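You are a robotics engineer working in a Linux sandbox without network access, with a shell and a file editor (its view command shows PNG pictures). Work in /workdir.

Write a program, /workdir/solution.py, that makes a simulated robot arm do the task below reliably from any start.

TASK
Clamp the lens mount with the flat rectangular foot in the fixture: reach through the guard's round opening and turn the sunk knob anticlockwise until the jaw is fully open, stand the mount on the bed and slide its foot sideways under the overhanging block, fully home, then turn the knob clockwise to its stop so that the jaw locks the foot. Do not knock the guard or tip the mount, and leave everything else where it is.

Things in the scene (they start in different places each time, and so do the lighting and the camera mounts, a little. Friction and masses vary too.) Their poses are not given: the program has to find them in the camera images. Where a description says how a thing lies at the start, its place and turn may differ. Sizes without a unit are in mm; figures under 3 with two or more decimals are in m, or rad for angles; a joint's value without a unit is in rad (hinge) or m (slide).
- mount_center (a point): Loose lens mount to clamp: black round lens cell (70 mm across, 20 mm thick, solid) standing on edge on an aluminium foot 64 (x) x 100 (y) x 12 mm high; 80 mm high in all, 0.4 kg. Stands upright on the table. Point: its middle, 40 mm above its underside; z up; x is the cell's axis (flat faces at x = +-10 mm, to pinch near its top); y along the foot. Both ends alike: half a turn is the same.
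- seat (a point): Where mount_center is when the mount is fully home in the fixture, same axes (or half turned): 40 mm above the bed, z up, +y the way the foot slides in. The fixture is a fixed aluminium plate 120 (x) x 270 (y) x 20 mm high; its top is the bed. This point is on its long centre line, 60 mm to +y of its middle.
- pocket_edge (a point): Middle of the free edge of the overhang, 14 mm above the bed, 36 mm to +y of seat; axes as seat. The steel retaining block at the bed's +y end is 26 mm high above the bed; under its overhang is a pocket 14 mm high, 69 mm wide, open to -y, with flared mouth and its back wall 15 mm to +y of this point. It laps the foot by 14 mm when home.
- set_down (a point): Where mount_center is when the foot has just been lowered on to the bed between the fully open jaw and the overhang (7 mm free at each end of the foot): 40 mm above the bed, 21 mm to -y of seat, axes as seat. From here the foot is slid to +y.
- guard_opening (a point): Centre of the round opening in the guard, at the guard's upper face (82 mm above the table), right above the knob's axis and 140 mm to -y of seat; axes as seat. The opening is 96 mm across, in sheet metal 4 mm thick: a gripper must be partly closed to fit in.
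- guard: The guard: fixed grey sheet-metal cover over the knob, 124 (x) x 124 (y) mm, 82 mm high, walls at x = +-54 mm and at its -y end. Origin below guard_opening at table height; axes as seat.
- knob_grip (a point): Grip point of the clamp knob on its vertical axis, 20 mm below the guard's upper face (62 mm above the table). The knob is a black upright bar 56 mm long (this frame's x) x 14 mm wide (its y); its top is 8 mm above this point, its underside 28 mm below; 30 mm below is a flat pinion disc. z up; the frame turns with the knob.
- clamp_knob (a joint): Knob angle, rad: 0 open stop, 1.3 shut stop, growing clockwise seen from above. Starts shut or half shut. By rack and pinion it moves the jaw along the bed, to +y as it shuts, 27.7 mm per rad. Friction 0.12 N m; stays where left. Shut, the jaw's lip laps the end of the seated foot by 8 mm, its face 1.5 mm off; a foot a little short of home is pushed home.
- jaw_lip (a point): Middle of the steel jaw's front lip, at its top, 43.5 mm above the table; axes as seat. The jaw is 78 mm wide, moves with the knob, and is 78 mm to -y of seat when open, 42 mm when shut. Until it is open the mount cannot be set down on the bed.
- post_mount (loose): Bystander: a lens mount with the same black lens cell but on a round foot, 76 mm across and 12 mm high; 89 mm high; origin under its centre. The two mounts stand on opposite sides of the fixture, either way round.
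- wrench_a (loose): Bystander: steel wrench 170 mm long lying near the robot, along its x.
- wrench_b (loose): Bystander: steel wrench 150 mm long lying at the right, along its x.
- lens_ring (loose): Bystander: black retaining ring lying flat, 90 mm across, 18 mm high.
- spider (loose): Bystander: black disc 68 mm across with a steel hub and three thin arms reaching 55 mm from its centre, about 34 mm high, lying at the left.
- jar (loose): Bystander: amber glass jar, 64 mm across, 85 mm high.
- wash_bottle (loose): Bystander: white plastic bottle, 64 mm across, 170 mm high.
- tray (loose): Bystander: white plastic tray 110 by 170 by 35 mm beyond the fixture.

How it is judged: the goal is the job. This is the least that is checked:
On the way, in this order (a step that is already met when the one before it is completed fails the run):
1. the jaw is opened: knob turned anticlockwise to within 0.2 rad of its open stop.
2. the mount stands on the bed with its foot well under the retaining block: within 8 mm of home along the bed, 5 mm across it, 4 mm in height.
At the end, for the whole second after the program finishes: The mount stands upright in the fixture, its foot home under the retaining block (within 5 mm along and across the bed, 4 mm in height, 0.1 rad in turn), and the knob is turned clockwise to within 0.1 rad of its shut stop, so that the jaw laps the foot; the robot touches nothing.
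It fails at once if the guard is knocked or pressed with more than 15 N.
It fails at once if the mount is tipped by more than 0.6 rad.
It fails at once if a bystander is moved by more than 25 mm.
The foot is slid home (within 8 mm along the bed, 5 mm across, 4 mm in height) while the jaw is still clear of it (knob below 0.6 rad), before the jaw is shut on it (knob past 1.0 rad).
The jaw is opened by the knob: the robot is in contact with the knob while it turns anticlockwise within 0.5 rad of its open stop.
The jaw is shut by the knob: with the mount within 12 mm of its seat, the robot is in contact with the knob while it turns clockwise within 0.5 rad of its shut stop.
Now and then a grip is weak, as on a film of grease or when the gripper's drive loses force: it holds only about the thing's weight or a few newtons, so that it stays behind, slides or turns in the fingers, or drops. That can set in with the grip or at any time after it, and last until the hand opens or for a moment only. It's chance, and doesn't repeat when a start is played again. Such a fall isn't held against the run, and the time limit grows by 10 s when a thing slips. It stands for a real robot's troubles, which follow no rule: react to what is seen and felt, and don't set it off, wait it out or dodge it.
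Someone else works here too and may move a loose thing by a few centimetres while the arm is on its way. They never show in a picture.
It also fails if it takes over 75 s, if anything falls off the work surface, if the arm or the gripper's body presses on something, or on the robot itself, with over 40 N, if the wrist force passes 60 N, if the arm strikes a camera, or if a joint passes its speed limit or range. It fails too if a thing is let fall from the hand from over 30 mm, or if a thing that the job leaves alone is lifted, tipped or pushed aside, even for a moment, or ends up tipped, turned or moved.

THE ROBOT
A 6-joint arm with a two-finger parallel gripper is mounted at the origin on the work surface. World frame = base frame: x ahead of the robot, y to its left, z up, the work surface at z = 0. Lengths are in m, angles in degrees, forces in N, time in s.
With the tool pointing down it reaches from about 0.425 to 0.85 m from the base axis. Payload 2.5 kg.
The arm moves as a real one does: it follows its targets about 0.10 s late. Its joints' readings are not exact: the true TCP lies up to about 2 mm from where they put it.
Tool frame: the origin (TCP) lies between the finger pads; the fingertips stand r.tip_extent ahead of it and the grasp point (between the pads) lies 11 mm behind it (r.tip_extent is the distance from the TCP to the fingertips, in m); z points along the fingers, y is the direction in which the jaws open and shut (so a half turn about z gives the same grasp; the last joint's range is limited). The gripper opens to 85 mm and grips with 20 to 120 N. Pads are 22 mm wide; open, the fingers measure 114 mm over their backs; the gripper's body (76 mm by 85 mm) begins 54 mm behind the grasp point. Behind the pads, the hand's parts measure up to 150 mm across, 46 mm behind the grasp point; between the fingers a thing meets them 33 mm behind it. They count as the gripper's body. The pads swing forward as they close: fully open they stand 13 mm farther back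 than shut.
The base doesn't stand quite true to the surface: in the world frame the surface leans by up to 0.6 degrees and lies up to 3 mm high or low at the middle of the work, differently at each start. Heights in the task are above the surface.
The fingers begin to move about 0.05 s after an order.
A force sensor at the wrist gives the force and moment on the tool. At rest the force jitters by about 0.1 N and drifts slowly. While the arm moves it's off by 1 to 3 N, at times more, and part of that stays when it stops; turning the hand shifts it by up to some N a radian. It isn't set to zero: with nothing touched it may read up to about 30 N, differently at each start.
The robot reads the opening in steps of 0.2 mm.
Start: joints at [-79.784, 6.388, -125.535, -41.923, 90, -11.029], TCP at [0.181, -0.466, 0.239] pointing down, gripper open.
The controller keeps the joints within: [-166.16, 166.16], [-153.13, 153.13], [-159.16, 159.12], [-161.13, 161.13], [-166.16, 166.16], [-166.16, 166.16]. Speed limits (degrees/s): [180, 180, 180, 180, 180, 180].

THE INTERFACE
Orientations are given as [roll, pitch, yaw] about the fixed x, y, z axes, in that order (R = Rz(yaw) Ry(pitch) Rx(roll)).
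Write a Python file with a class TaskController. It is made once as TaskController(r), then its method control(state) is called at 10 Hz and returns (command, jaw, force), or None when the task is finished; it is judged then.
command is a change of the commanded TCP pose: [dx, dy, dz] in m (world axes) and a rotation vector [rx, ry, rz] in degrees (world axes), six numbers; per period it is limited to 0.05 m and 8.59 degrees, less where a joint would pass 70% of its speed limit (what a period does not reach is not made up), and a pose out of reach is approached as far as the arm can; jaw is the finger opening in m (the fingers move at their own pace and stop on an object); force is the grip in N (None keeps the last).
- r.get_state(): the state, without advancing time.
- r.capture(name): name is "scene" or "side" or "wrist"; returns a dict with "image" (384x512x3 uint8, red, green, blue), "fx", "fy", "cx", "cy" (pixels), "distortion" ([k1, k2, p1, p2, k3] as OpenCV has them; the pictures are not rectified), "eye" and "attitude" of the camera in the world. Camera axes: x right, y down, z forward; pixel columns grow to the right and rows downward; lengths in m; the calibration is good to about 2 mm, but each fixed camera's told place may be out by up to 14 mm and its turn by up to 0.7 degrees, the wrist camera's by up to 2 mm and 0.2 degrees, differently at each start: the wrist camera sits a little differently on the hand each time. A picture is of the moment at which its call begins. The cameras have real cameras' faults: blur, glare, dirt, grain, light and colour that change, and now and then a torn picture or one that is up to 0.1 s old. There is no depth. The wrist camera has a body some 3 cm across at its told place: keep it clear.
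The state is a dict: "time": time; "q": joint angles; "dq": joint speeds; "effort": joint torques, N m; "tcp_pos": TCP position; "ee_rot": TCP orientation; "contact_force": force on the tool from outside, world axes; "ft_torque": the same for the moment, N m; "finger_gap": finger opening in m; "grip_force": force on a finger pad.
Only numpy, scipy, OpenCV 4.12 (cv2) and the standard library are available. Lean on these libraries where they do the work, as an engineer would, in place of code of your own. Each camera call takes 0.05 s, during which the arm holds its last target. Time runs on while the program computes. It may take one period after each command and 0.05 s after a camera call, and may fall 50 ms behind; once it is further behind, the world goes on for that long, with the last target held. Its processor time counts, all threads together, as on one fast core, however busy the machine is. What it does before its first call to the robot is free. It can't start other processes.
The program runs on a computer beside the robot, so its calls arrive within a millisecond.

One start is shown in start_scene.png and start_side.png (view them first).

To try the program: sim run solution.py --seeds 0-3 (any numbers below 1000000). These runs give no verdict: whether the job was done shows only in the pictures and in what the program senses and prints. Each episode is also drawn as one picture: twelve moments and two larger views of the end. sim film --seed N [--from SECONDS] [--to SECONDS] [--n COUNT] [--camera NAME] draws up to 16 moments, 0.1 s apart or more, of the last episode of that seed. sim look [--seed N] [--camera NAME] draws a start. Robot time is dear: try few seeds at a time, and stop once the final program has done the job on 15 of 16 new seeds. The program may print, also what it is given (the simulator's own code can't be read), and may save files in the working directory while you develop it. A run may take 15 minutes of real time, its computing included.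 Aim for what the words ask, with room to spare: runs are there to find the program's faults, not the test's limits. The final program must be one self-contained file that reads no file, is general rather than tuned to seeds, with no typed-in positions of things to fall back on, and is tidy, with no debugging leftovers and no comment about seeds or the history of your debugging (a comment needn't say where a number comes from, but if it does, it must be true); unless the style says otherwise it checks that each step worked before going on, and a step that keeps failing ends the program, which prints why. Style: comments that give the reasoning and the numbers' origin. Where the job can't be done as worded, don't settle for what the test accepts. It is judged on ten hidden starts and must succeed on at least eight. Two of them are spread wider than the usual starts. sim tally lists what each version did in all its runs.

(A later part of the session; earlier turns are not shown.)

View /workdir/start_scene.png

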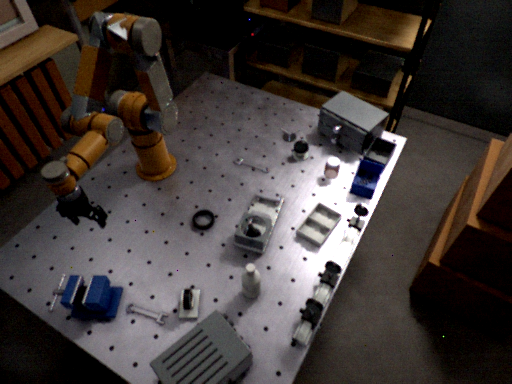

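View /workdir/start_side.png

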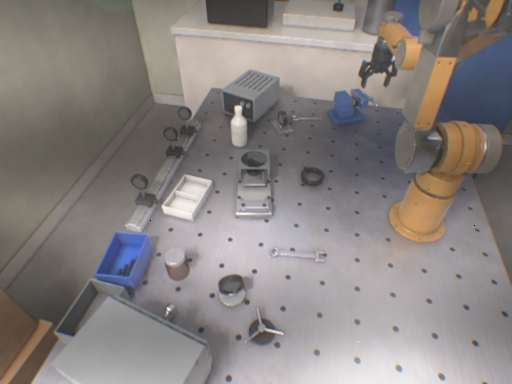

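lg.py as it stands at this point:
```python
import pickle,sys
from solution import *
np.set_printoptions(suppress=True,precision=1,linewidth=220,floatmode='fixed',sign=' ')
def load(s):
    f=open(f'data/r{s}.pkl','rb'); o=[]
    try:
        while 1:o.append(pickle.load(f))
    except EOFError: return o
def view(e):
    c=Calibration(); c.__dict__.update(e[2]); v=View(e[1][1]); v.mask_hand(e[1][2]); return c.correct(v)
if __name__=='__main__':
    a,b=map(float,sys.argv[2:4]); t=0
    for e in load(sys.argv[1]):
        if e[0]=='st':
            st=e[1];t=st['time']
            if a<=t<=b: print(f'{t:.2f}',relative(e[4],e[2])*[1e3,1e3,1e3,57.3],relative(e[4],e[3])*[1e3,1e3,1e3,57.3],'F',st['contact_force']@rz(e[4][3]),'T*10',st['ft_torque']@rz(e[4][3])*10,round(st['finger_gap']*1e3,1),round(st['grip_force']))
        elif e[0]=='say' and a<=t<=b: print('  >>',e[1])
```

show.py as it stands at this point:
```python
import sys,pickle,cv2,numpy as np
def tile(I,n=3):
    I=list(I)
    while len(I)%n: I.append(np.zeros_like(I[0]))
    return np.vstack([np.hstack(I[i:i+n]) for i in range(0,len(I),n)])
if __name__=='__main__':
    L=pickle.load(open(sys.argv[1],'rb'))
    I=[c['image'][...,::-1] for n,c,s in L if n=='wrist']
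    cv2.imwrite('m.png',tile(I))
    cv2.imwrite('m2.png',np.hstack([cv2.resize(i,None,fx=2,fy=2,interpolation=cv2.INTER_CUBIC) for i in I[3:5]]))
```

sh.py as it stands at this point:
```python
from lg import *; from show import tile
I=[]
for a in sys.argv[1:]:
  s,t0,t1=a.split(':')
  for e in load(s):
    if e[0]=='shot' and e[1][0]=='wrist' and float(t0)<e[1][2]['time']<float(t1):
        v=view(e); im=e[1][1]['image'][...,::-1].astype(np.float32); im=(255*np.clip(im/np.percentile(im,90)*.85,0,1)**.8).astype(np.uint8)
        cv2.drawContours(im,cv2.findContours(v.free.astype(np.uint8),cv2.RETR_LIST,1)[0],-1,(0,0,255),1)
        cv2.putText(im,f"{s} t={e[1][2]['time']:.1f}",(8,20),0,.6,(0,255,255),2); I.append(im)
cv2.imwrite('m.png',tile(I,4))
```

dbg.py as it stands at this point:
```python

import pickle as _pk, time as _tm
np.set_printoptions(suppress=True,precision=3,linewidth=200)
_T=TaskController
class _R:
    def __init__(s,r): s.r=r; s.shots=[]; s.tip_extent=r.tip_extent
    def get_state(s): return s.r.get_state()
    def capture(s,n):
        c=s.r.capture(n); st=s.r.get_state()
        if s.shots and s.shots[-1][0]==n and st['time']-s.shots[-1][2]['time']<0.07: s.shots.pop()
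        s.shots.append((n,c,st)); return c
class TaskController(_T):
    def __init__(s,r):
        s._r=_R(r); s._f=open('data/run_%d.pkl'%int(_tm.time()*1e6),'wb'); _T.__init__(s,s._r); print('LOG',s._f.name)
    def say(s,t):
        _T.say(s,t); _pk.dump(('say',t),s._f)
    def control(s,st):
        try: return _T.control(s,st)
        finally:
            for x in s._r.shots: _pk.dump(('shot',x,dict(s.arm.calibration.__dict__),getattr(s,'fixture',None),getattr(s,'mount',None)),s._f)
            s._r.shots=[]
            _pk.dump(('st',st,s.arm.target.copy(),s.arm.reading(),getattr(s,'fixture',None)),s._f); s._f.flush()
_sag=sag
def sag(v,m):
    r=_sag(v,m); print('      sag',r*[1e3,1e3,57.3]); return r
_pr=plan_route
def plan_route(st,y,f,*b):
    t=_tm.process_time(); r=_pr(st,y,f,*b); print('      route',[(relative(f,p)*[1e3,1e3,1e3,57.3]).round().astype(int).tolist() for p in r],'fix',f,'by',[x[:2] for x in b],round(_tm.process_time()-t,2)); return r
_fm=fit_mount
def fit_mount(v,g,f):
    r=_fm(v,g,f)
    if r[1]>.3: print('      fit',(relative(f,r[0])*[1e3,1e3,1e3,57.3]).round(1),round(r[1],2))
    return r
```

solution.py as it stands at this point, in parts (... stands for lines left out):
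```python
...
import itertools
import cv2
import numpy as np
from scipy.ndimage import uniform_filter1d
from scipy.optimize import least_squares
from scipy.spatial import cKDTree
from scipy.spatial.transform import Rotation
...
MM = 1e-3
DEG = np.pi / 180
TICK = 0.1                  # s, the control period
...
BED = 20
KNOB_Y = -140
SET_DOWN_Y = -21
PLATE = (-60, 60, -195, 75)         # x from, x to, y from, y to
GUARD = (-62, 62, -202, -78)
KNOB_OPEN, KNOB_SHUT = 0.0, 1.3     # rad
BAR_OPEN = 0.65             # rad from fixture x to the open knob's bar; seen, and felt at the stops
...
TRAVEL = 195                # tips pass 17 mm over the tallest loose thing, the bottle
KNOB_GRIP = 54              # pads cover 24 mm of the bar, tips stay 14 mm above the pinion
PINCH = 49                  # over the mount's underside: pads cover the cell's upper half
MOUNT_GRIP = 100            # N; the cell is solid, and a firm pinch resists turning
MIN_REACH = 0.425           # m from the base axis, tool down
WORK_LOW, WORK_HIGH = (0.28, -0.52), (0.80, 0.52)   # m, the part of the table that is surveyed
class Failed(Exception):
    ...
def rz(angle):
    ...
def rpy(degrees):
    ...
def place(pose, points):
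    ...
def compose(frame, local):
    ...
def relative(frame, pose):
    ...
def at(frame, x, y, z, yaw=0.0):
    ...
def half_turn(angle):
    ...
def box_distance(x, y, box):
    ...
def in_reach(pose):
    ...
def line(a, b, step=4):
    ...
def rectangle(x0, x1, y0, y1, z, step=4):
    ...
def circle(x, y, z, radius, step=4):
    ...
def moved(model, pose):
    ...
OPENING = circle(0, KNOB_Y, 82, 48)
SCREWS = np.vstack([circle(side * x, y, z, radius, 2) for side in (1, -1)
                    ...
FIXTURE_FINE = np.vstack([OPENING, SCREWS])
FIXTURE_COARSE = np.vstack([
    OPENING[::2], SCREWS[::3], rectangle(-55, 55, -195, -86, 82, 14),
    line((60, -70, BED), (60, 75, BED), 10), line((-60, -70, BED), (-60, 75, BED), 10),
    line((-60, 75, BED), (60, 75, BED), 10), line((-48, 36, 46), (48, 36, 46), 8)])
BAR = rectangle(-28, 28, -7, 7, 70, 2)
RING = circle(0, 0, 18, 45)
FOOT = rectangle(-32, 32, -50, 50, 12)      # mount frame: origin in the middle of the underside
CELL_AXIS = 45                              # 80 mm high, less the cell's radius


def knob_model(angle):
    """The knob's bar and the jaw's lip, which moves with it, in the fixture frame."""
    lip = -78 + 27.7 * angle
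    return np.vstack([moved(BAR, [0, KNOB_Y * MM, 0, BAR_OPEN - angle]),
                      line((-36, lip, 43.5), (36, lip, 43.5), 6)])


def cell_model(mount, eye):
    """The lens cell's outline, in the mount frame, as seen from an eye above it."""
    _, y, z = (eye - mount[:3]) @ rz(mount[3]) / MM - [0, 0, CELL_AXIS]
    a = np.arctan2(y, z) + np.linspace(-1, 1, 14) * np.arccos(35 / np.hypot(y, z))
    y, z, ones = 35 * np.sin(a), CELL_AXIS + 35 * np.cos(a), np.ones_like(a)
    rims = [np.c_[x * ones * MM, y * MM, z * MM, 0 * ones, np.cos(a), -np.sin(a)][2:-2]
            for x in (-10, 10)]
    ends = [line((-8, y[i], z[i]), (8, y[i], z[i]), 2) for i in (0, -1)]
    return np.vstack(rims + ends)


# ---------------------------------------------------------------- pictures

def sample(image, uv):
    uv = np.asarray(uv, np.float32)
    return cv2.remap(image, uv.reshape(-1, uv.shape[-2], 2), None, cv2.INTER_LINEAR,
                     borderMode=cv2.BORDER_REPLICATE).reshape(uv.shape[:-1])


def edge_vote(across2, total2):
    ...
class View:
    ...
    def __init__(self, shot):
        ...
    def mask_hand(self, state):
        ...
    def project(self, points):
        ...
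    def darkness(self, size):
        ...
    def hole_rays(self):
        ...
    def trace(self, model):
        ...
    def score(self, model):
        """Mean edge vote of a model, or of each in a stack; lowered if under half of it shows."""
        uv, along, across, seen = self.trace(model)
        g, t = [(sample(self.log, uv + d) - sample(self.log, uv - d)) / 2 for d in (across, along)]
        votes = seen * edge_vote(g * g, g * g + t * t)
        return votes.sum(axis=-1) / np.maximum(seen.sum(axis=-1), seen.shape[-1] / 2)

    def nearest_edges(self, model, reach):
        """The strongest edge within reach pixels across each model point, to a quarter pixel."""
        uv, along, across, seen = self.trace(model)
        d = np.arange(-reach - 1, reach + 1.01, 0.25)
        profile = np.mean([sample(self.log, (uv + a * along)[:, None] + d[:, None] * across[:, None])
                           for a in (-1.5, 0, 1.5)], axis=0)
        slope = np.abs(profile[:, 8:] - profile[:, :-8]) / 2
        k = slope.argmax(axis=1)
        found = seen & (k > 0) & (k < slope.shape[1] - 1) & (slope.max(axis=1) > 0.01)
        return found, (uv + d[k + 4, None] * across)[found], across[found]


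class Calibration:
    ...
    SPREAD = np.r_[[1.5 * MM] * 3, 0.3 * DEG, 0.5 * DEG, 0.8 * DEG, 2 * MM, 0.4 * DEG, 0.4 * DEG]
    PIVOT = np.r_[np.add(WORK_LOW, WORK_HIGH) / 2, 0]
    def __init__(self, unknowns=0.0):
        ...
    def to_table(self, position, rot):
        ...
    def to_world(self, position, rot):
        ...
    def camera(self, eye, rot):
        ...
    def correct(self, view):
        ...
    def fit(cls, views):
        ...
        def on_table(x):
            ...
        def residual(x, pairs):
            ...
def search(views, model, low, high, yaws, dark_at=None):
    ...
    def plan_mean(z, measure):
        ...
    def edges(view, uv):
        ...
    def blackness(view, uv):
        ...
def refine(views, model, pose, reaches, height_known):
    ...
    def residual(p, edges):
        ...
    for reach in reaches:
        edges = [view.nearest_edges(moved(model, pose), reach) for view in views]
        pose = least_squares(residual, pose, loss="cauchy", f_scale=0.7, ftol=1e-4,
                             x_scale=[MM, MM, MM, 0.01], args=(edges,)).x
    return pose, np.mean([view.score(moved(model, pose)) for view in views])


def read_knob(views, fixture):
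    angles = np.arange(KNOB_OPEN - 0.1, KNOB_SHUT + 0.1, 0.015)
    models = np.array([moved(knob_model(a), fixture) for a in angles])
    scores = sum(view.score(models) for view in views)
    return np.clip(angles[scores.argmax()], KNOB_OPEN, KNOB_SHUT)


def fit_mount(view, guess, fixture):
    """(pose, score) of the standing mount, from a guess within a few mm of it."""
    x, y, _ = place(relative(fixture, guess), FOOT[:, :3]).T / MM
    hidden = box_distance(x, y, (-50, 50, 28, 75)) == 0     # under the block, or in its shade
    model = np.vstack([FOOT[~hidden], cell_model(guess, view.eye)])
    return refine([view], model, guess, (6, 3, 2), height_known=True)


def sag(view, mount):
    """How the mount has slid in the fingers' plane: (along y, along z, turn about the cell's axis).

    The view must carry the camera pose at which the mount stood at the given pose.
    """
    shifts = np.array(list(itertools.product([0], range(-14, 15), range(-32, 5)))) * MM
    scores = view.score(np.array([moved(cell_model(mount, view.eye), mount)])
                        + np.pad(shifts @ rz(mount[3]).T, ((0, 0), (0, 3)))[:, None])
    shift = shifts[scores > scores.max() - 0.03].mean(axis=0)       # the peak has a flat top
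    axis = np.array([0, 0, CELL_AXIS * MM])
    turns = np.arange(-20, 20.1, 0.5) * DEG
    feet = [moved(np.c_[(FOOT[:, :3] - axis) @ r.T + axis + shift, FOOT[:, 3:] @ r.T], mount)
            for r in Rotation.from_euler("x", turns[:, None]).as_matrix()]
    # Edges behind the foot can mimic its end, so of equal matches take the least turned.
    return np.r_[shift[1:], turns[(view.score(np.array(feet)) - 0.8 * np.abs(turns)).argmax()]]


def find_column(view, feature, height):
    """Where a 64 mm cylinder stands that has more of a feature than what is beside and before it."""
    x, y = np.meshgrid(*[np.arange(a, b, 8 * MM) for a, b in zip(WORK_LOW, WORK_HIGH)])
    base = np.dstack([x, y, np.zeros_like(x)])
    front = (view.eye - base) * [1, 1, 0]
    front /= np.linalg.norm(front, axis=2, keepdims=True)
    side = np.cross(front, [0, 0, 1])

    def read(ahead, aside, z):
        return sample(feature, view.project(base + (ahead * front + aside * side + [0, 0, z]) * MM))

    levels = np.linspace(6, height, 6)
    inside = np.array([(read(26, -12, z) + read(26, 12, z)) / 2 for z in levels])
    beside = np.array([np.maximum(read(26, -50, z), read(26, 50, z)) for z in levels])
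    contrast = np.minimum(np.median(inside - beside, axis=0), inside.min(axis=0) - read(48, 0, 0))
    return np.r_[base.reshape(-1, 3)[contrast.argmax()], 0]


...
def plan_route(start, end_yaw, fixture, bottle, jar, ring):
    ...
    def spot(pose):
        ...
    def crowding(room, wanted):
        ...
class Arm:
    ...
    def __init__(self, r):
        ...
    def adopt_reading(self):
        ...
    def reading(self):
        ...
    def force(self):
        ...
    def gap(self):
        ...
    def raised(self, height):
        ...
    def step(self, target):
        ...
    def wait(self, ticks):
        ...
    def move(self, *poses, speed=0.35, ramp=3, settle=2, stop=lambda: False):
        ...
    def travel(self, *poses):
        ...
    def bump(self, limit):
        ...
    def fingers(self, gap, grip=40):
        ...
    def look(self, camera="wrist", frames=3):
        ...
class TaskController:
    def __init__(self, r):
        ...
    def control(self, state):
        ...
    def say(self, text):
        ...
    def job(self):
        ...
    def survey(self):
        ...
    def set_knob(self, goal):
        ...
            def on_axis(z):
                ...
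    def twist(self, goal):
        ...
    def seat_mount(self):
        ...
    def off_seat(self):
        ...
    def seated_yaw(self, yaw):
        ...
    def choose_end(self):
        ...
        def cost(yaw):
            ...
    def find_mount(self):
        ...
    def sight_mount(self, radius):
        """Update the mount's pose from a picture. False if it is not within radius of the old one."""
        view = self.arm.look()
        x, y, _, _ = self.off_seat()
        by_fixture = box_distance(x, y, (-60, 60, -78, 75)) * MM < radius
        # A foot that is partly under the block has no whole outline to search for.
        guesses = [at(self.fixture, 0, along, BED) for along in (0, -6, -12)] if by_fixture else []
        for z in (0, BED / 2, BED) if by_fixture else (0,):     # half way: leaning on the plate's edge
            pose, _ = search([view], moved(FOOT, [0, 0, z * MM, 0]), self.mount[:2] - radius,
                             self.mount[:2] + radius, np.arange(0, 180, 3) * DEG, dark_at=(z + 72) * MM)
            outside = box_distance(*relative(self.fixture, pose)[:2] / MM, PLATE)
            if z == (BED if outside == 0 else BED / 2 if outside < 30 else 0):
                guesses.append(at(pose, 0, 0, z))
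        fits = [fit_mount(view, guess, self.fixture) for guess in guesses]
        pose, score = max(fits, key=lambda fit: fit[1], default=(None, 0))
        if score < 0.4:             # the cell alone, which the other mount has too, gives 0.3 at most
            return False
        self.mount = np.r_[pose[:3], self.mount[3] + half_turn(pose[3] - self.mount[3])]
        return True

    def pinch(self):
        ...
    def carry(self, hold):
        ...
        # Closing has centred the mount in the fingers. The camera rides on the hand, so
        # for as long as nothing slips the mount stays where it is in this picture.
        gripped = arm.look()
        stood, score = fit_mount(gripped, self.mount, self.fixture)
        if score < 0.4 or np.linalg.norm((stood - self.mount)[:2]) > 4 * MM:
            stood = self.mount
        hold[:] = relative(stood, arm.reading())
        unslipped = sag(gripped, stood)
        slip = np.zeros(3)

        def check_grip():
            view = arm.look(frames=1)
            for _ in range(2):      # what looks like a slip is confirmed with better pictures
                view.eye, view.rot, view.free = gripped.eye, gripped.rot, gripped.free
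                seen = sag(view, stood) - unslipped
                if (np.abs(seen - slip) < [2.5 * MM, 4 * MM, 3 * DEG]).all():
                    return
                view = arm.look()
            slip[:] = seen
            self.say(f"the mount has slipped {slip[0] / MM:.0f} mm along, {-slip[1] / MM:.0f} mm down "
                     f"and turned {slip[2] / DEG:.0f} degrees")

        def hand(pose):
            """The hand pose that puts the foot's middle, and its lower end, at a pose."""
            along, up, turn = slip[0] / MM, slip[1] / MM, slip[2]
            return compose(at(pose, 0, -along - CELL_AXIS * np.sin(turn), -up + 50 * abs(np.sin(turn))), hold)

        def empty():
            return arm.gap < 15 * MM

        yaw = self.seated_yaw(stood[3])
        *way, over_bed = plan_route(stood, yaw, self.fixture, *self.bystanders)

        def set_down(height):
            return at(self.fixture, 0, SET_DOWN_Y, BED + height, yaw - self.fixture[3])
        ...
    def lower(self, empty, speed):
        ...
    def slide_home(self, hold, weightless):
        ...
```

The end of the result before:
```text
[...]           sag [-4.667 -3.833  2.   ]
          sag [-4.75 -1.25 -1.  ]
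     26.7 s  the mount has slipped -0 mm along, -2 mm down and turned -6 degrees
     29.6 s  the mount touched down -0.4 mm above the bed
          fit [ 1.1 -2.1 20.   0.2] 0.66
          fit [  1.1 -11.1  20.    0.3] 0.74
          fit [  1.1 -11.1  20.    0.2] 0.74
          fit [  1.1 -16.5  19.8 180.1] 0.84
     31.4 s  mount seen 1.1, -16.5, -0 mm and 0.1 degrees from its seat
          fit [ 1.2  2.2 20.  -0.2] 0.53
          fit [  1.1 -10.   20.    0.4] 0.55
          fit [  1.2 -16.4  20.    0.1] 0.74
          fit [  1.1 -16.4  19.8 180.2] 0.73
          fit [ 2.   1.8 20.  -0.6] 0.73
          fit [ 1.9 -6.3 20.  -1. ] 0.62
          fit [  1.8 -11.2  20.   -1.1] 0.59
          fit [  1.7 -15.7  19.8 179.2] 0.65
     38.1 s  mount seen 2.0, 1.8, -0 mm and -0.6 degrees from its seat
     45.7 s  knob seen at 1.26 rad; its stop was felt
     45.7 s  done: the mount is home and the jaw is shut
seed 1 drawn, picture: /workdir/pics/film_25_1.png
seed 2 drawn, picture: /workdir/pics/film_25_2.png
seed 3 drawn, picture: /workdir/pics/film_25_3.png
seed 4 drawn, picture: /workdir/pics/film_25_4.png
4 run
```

```bash
cd /workdir; cat > ov.py <<'E'
from lg import *; from show import tile
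def crop(e,pose,S=3,W=200,H=240):
    v=view(e); im=e[1][1]['image'][...,::-1].astype(np.float32); im=(255*np.clip(im/np.percentile(im,95)*.85,0,1)**.8).astype(np.uint8)
    c=v.project(place(pose,[0,0,.03])); o=(c-[W/2,H/2]).astype(int)
    im=cv2.resize(cv2.getRectSubPix(im,(W,H),(o[0]+W/2-.5,o[1]+H/2-.5)),None,fx=S,fy=S,interpolation=cv2.INTER_CUBIC)
    for u in v.project(moved(np.vstack([FOOT,cell_model(pose,v.eye)]),pose)[:,:3]): cv2.circle(im,tuple(np.rint((u-o+.5)*S-.5).astype(int).tolist()),1,(0,0,255),-1)
    cv2.putText(im,f"t={e[1][2]['time']:.1f}",(8,20),0,.6,(0,255,255),2); return im
if __name__=='__main__':
  I=[]
  for s in (3,4,1):
    E=[e for e in load(s) if e[0]=='shot' and e[1][2]['time']>19.5]
    m=E[0][4]
    I+=[crop(e,m) for e in E[:3]]
    e=E[5] if s==3 else E[-2]; I.append(crop(e,at(e[3],0,1,20)))
  cv2.imwrite('m.png',tile(I,4))
E
python3 ov.py
```

View /workdir/m.png

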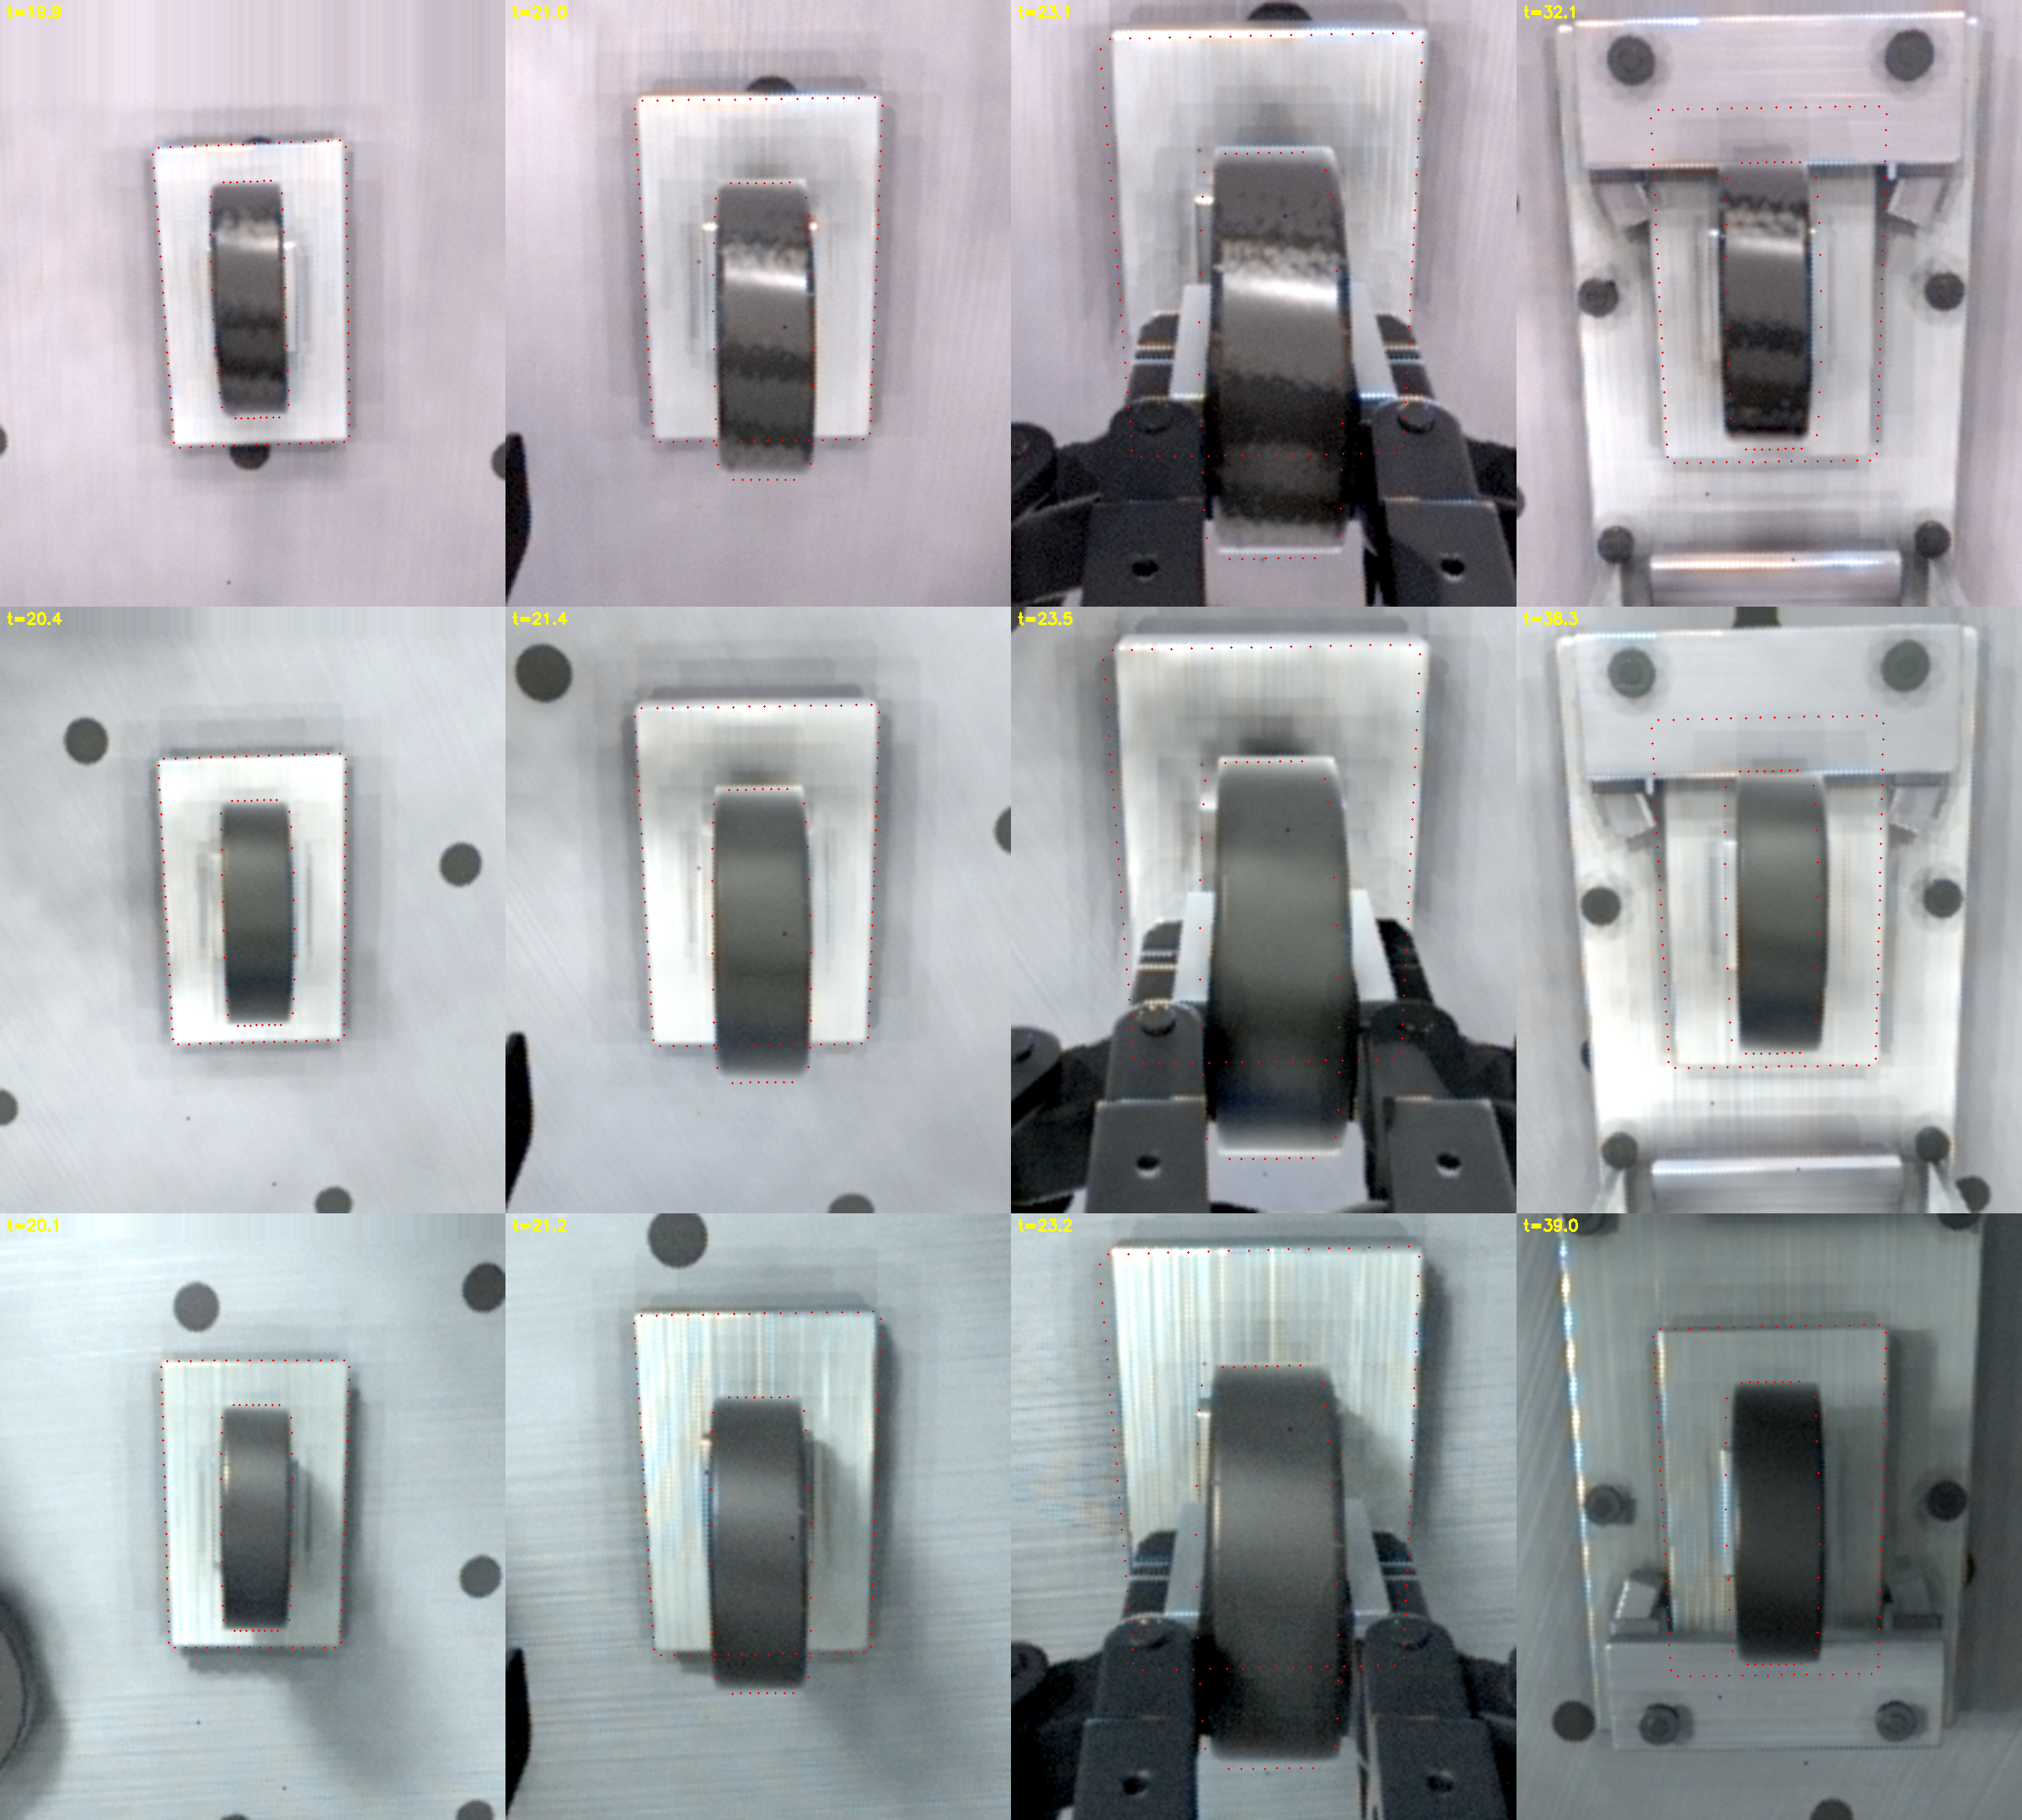

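```bash
cd /workdir; python3 - <<'E'
s=open('solution.py').read()
def between(a,b,new):
    global s
    i=s.index(a); j=s.index(b,i); s=s[:i]+new+s[j:]
between('def cell_model','# ---------------------------------------------------------------- pictures','''def cell_model(mount, eye):
    """The lens cell's outline in the mount frame, running anticlockwise as seen from an eye above.

    Its radius measures 34 mm in the pictures, where the very rim shines and does not look black.
    """
    _, y, z = (eye - mount[:3]) @ rz(mount[3]) / MM - [0, 0, CELL_AXIS]
    a = np.arctan2(y, z) + np.linspace(-1, 1, 14) * np.arccos(34 / np.hypot(y, z))
    y, z, ones = 34 * np.sin(a), CELL_AXIS + 34 * np.cos(a), np.ones_like(a)
    rims = [np.c_[side * 10 * ones * MM, y * MM, z * MM, 0 * ones, side * np.cos(a), -side * np.sin(a)][2:-2]
            for side in (1, -1)]
    ends = [line((x, y[i], z[i]), (-x, y[i], z[i]), 1.4) for x, i in [(-7, 0), (7, -1)]]
    return np.vstack(rims + ends)


''')
s=s.replace('''    def nearest_edges(''','''    def blacker_inside(self, outline):
        """0 to 1: how clearly an anticlockwise outline, or each in a stack, encloses something dark."""
        uv, _, across, seen = self.trace(outline)
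        steps = [sample(self.log, uv + d * across) - sample(self.log, uv - d * across) for d in (1, 2.5)]
        return (seen * np.tanh(np.maximum(steps, 0) / 0.35)).mean(axis=(0, -1))

    def nearest_edges(''')
between('def fit_mount','def find_column','''def cell_shift(view, mount, xs, ys, zs):
    """(shift, clearness): which of the shifts (mm, mount axes) puts the outline on the black cell."""
    shifts = np.array(list(itertools.product(xs, ys, zs)), float)
    offsets = np.pad(shifts * MM @ rz(mount[3]).T, ((0, 0), (0, 3)))
    clearness = view.blacker_inside(moved(cell_model(mount, view.eye), mount) + offsets[:, None])
    return shifts[clearness.argmax()], clearness.max()


def fit_mount(view, guess, fixture):
    """(pose, score) of the standing mount, from a rough guess.

    The cell is placed first, as the fixture has many edges that could pass for the foot's ends.
    The score needs both cell and foot, since the other mount has the same cell.
    """
    guess = at(guess, *cell_shift(view, guess, range(-4, 5), range(-24, 25), [0])[0])
    x, y, _ = place(relative(fixture, guess), FOOT[:, :3]).T / MM
    foot = FOOT[box_distance(x, y, (-50, 50, 32, 75)) > 0]      # less what the block hides
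    pose, _ = refine([view], np.vstack([foot, cell_model(guess, view.eye)]), guess, (4, 2, 2), height_known=True)
    cell = view.blacker_inside(moved(cell_model(pose, view.eye), pose))
    return pose, np.sqrt(cell * max(view.score(moved(foot, pose)), 0))


''')
between('        unslipped = sag','        def empty','''        slip = np.zeros(3)

        def cell_in_hand(view):
            view.eye, view.rot, view.free = gripped.eye, gripped.rot, gripped.free
            return cell_shift(view, stood, [0], np.arange(-10, 10.1, 0.5), range(-34, 7))

        unslipped, _ = cell_in_hand(gripped)

        def check_grip():
            for frames in (1, 3):   # what looks like a slip is confirmed with a better picture
                seen = cell_in_hand(arm.look(frames=frames))[0] - unslipped
                if (np.abs(seen - slip)[1:] < [4, 6]).all():    # mm, just above this measure's scatter
                    return
            slip[:] = seen
            self.say(f"the mount has slipped {slip[1]:.0f} mm along and {-slip[2]:.0f} mm down")

        def hand(pose):
            """The hand pose that puts the mount at a pose."""
            return compose(at(pose, *-slip), hold)

''')
s=s.replace("[at(self.fixture, 0, along, BED) for along in (0, -6, -12)] if","[at(self.fixture, 0, SET_DOWN_Y / 2, BED)] if")
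s=s.replace("if score < 0.4:             # the cell alone, which the other mount has too, gives 0.3 at most","if score < 0.4:")
open('solution.py','w').write(s)
d=open('dbg.py').read()
d=d.replace("""_sag=sag
def sag(v,m):
    r=_sag(v,m); print('      sag',r*[1e3,1e3,57.3]); return r""","""_cs=cell_shift
def cell_shift(v,m,x,y,z):
    r=_cs(v,m,x,y,z)
    if len(z)>1: print('      sag',r[0],round(r[1],2))
    return r""").replace("r[1]>.3","r[1]>.35")
open('dbg.py','w').write(d)
E
cat > t6.py <<'E'
from lg import *
for s in sys.argv[1:]:
    print('seed',s)
    E=[e for e in load(s) if e[0]=='shot' and e[3] is not None]; g=None
    for e in E:
        st=e[1][2]; v=view(e); f=e[3]; tcp=relative(f,np.r_[st['tcp_pos'],0])*1e3; t=round(st['time'],1)
        if st['finger_gap']<.03:
            if g is None:
                g=v; stood,q=fit_mount(v,e[4],f); print(t,'grip',relative(e[4],stood)*[1e3,1e3,1e3,57.3],round(q,2))
            v.eye,v.rot,v.free=g.eye,g.rot,g.free; print(t,'   sag',cell_shift(v,stood,[0],np.arange(-10,10.1,.5),range(-34,7)))
        elif abs(tcp[2]-165)<8:
            A=np.arange(-.15,1.45,.01); M=np.array([moved(knob_model(a),f) for a in A]); n=len(BAR)
            print(t,'knob',[(round(float(A[x.argmax()]),2),round(float(x.max()),2)) for x in (v.score(M[:,:n]),v.score(M[:,n:]))],end=' ')
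            p,q=refine([v],BAR,at(f,0,KNOB_Y,0,BAR_OPEN-A[v.score(M).argmax()]),(3,2,2),True); p=relative(f,p); print(p[:2]*1e3,round(BAR_OPEN-p[3],3),round(q,2))
        elif e[4][2]>.01:
            p,q=fit_mount(v,at(f,0,-10,BED),f); print(t,'bed',relative(f,p)*[1e3,1e3,1e3,57.3],round(q,2))
        elif t>15:
            p,q=fit_mount(v,e[4],f); print(t,'tab',relative(f,p)*[1e3,1e3,1e3,57.3],round(q,2))
E
python3 t6.py 1 2 3 4
```

```text
seed 1
18.5 knob [(0.01, 0.61), (-0.03, 0.83)] [   1.7 -139.9] 0.001 0.71
20.1 tab [-156.7 -278.3    0.1 -116.9] 0.89
21.2 tab [-156.2 -277.9    0.1 -117.5] 0.78
23.2 grip [ 1.8  0.4 -0.0 -1.0] 0.61
23.2    sag (array([ 0.0,  0.0,  0.0]), np.float32(0.53743804))
25.8    sag (array([ 0.0, -1.5, -6.0]), np.float32(0.58402))
26.1    sag (array([ 0.0,  0.0, -3.0]), np.float32(0.597437))
31.9 bed [  1.0 -21.9  20.0   0.4] 0.83
32.8 bed [  0.9 -22.8  20.0   0.5] 0.73
39.0 bed [-1.1  1.3 20.0  0.2] 0.87
47.7 knob [(1.33, 0.68), (0.37, 0.97)] [   0.4 -141.4] 1.302 0.73
seed 2
18.8 knob [(0.02, 0.45), (-0.11, 0.9)] [   0.3 -140.7] 0.028 0.49
20.1 tab [  29.6 -324.2   -0.4  -34.3] 0.79
21.1 tab [  29.9 -323.7   -0.4  -35.2] 0.57
23.2 grip [ 2.6 -0.6  0.0  0.7] 0.38
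23.2    sag (array([ 0.0,  0.0,  0.0]), np.float32(0.34458837))
25.4    sag (array([ 0.0, -2.0, -2.0]), np.float32(0.40879068))
26.3    sag (array([ 0.0, -2.5, -3.0]), np.float32(0.35595965))
32.4 bed [  0.8   1.9  20.0   0.4] 0.68
40.1 knob [(1.35, 0.52), (1.26, 0.83)] [  -0.1 -140.3] 1.31 0.52
seed 3
18.4 knob [(-0.03, 0.29), (0.09, 0.87)] [   0.9 -140.9] -0.017 0.32
19.9 tab [-111.6 -317.4   -0.5    0.3] 0.92
21.0 tab [-111.1 -316.6   -0.5    0.0] 0.79
23.1 grip [ 1.1  0.1  0.0 -0.4] 0.52
23.1    sag (array([  0.0,  -5.0, -11.0]), np.float32(0.49423677))
25.0    sag (array([ 0.0, -2.5, -3.0]), np.float32(0.48585337))
25.9    sag (array([ 0.0, -1.0,  2.0]), np.float32(0.46334332))
32.1 bed [-2.1  2.7 20.0 -0.3] 0.6
33.1 bed [-1.7  3.0 20.0  0.7] 0.64
33.9 bed [-1.8  7.0 20.0  0.5] 0.66
38.3 bed [ 0.1  0.2 20.0 -1.2] 0.58
39.2 bed [  0.5   2.7  20.0   0.0] 0.61
40.1 bed [ 0.4  6.5 20.0 -0.1] 0.64
44.7 bed [-0.0  0.1 20.0 -1.0] 0.58
45.7 bed [ 0.3  6.6 20.0 -0.2] 0.63
46.5 bed [ 0.4  6.6 20.0 -0.1] 0.62
51.1 bed [ 0.1  0.1 20.0 -1.0] 0.58
52.1 bed [ 0.4  5.8 20.0 -0.1] 0.6
53.0 bed [ 0.5  6.6 20.0 -0.1] 0.62
57.4 bed [ 0.1  0.1 20.0 -1.0] 0.58
58.4 bed [ 0.5  6.0 20.0 -0.3] 0.61
59.2 bed [ 0.4  6.2 20.0 -0.2] 0.62
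63.8 bed [ 0.0  0.4 20.0 -1.1] 0.6
seed 4
19.0 knob [(-0.01, 0.53), (0.08, 0.89)] [   0.6 -141.1] 0.003 0.52
20.4 tab [  69.8 -301.0   -0.2   -4.3] 0.94
21.4 tab [  70.1 -299.5   -0.2   -4.3] 0.73
23.5 grip [ 1.5 -0.4 -0.0 -1.0] 0.55
23.5    sag (array([ 0.0, -1.5, -2.0]), np.float32(0.48323146))
25.8    sag (array([ 0.0, -1.5, -2.0]), np.float32(0.47418252))
27.1    sag (array([ 0.0, -2.0, -2.0]), np.float32(0.4839743))
31.5 knob [(0.02, 0.55), (0.1, 0.98)] [   0.7 -138.8] 0.021 0.57
32.5 bed [  1.2 -17.6  20.0   0.3] 0.72
38.3 knob [(0.01, 0.46), (0.13, 0.98)] [   0.5 -138.4] 0.005 0.48
45.8 knob [(1.27, 0.56), (0.11, 0.79)] [  -0.2 -140.2] 1.297 0.53
```

```bash
cd /workdir; cat > ed.py <<'E'
class Ed:
    def __init__(s,f='solution.py'): s.f=f; s.s=open(f).read()
    def between(s,a,b,new):
        i=s.s.index(a); j=s.s.index(b,i); s.s=s.s[:i]+new+s.s[j:]
    def rep(s,a,b):
        assert a in s.s,a; s.s=s.s.replace(a,b)
    def save(s): open(s.f,'w').write(s.s)
E
python3 - <<'E'
from ed import Ed
e=Ed()
e.between('def knob_model','def cell_model','')
e.between('def read_knob','def find_column','''def read_knob(views, fixture):
    """The knob's angle, from the top face of its bar."""
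    bars = [at(fixture, 0, KNOB_Y, 0, BAR_OPEN - a) for a in np.linspace(KNOB_OPEN, KNOB_SHUT, 66)]
    models = np.array([moved(BAR, bar) for bar in bars])
    best = bars[sum(view.score(models) for view in views).argmax()]
    bar, _ = refine(views, BAR, best, (3, 2, 2), height_known=True)
    return np.clip(BAR_OPEN - (bar[3] - fixture[3]), KNOB_OPEN, KNOB_SHUT)


def best_shift(view, mount, xs, ys, zs):
    """Which of the shifts (mm, mount axes) lays the mount's outline best on the picture.

    Reflections on the cell can pass for its ends, and the fixture's edges for the foot's,
    so cell and foot vote together.
    """
    shifts = np.array(list(itertools.product(xs, ys, zs)), float)
    offsets = np.pad(shifts * MM @ rz(mount[3]).T, ((0, 0), (0, 3)))[:, None]
    cell = view.blacker_inside(moved(cell_model(mount, view.eye), mount) + offsets)
    return shifts[(cell + 0.6 * view.score(moved(FOOT, mount) + offsets)).argmax()]


def fit_mount(view, guess, fixture):
    """(pose, score) of the standing mount, from a rough guess.

    The score needs both cell and foot, since the other mount has the same cell.
    """
    guess = at(guess, *best_shift(view, guess, range(-4, 5), range(-20, 21), [0]))
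    x, y, _ = place(relative(fixture, guess), FOOT[:, :3]).T / MM
    foot = FOOT[box_distance(x, y, (-50, 50, 32, 75)) > 0]      # less what the block hides
    pose, _ = refine([view], np.vstack([foot, cell_model(guess, view.eye)]), guess, (3, 2, 2), height_known=True)
    cell = view.blacker_inside(moved(cell_model(pose, view.eye), pose))
    return pose, np.sqrt(max(cell, 0) * max(view.score(moved(foot, pose)), 0))


''')
e.between('    def blacker_inside','    def nearest_edges','''    def blacker_inside(self, outline):
        """Up to 1: how clearly an anticlockwise outline, or each in a stack, encloses something dark.

        Where it gets brighter again farther out, the outline is still within the dark thing.
        """
        uv, _, across, seen = self.trace(outline)
        deep, inner, outer, near, far = [sample(self.log, uv + d * across) for d in (-2.5, -1, 1, 2.5, 8)]
        sharp, broad, beyond = np.tanh(np.maximum([outer - inner, near - deep, far - near], 0) / 0.3)
        return (seen * (sharp + broad - beyond)).mean(axis=-1) / 2

''')
e.rep("return cell_shift(view, stood, [0], np.arange(-10, 10.1, 0.5), range(-34, 7))","return best_shift(view, stood, [0], range(-10, 11), range(-34, 7))")
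e.rep("unslipped, _ = cell_in_hand(gripped)","unslipped = cell_in_hand(gripped)")
e.rep("frames=frames))[0] - unslipped","frames=frames)) - unslipped")
e.rep("cell_in_hand","in_hand")
e.save()
d=Ed('dbg.py'); d.rep('cell_shift','best_shift'); d.rep("r[0],round(r[1],2))\n    return r\n_pr","r)\n    return r\n_pr"); d.save()
t=Ed('t6.py'); t.rep('cell_shift','best_shift'); t.rep('np.arange(-10,10.1,.5)','range(-10,11)'); t.between("        elif abs(tcp[2]-165)","        elif e[4][2]>","        elif np.hypot(tcp[0],tcp[1]+140)<50 and tcp[2]>160: print(t,'knob',read_knob([v],f))\n"); t.save()
E
python3 t6.py 1 2 3 4
```

```text
seed 1
11.1 knob 1.1586620147010258
18.5 knob 0.0
20.1 tab [-156.7 -278.3    0.1 -116.9] 0.87
21.2 tab [-156.2 -277.9    0.1 -117.5] 0.74
23.2 grip [ 1.8  0.4 -0.0 -1.0] 0.6
23.2    sag [ 0.0  0.0  0.0]
25.8    sag [ 0.0  1.0  0.0]
26.1    sag [ 0.0  1.0  0.0]
31.9 bed [  1.0 -21.9  20.0   0.3] 0.8
32.8 bed [  0.9 -22.8  20.0   0.5] 0.67
39.0 bed [-1.1  1.3 20.0  0.2] 0.83
47.7 knob 1.3
seed 2
11.5 knob 1.0858935221494597
18.8 knob 0.02897886603007871
20.1 tab [  29.6 -324.2   -0.4  -34.3] 0.79
21.1 tab [  30.1 -323.9   -0.4  -34.7] 0.55
23.2 grip [ 2.6 -0.6  0.0  0.6] 0.39
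23.2    sag [ 0.0  0.0  0.0]
25.4    sag [ 0.0 -2.0 -2.0]
26.3    sag [ 0.0 -2.0 -3.0]
32.4 bed [  0.7   1.9  20.0   0.4] 0.65
40.1 knob 1.3
seed 3
11.1 knob 1.048633571077578
18.4 knob 0.0
19.9 tab [-111.6 -317.4   -0.5    0.3] 0.88
21.0 tab [-111.1 -316.6   -0.5    0.0] 0.78
23.1 grip [ 1.1  0.1  0.0 -0.4] 0.53
23.1    sag [ 0.0 -2.0 -2.0]
25.0    sag [ 0.0 -2.0 -2.0]
25.9    sag [ 0.0 -2.0 -3.0]
32.1 bed [-1.6  0.7 20.0  1.2] 0.61
33.1 bed [-1.6  3.0 20.0  0.7] 0.55
33.9 bed [-1.7  3.1 20.0  0.4] 0.59
38.3 bed [ 0.2  0.3 20.0 -1.2] 0.58
39.2 bed [  0.5   2.7  20.0   0.0] 0.54
40.1 bed [ 0.5  2.6 20.0 -0.2] 0.58
44.7 bed [ 0.0  0.1 20.0 -1.0] 0.57
45.7 bed [ 0.4  2.6 20.0 -0.4] 0.56
46.5 bed [ 0.4  2.6 20.0 -0.3] 0.57
51.1 bed [ 0.1  0.1 20.0 -1.1] 0.58
52.1 bed [ 0.5  2.4 20.0 -0.3] 0.57
53.0 bed [ 0.5  2.6 20.0 -0.4] 0.58
57.4 bed [ 0.4  0.1 20.0 -0.1] 0.65
58.4 bed [ 0.5  2.7 20.0 -0.5] 0.54
59.2 bed [ 0.5  2.4 20.0 -0.4] 0.58
63.8 bed [ 0.0  0.4 20.0 -1.1] 0.6
seed 4
11.6 knob 1.1683296086588109
19.0 knob 0.004166955607830536
20.4 tab [  69.8 -301.0   -0.2   -4.3] 0.9
21.4 tab [  70.2 -299.5   -0.2   -4.4] 0.67
23.5 grip [ 1.5 -0.4 -0.0 -0.9] 0.55
23.5    sag [ 0.0 -2.0 -2.0]
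25.8    sag [ 0.0 -2.0 -2.0]
27.1    sag [ 0.0 -1.0 -1.0]
31.5 bed [  1.2 -17.0  20.0   0.3] 0.85
32.5 bed [  1.2 -17.6  20.0   0.3] 0.71
38.3 bed [ 2.1  1.4 20.0 -0.9] 0.62
45.8 knob 1.293970056239123
```

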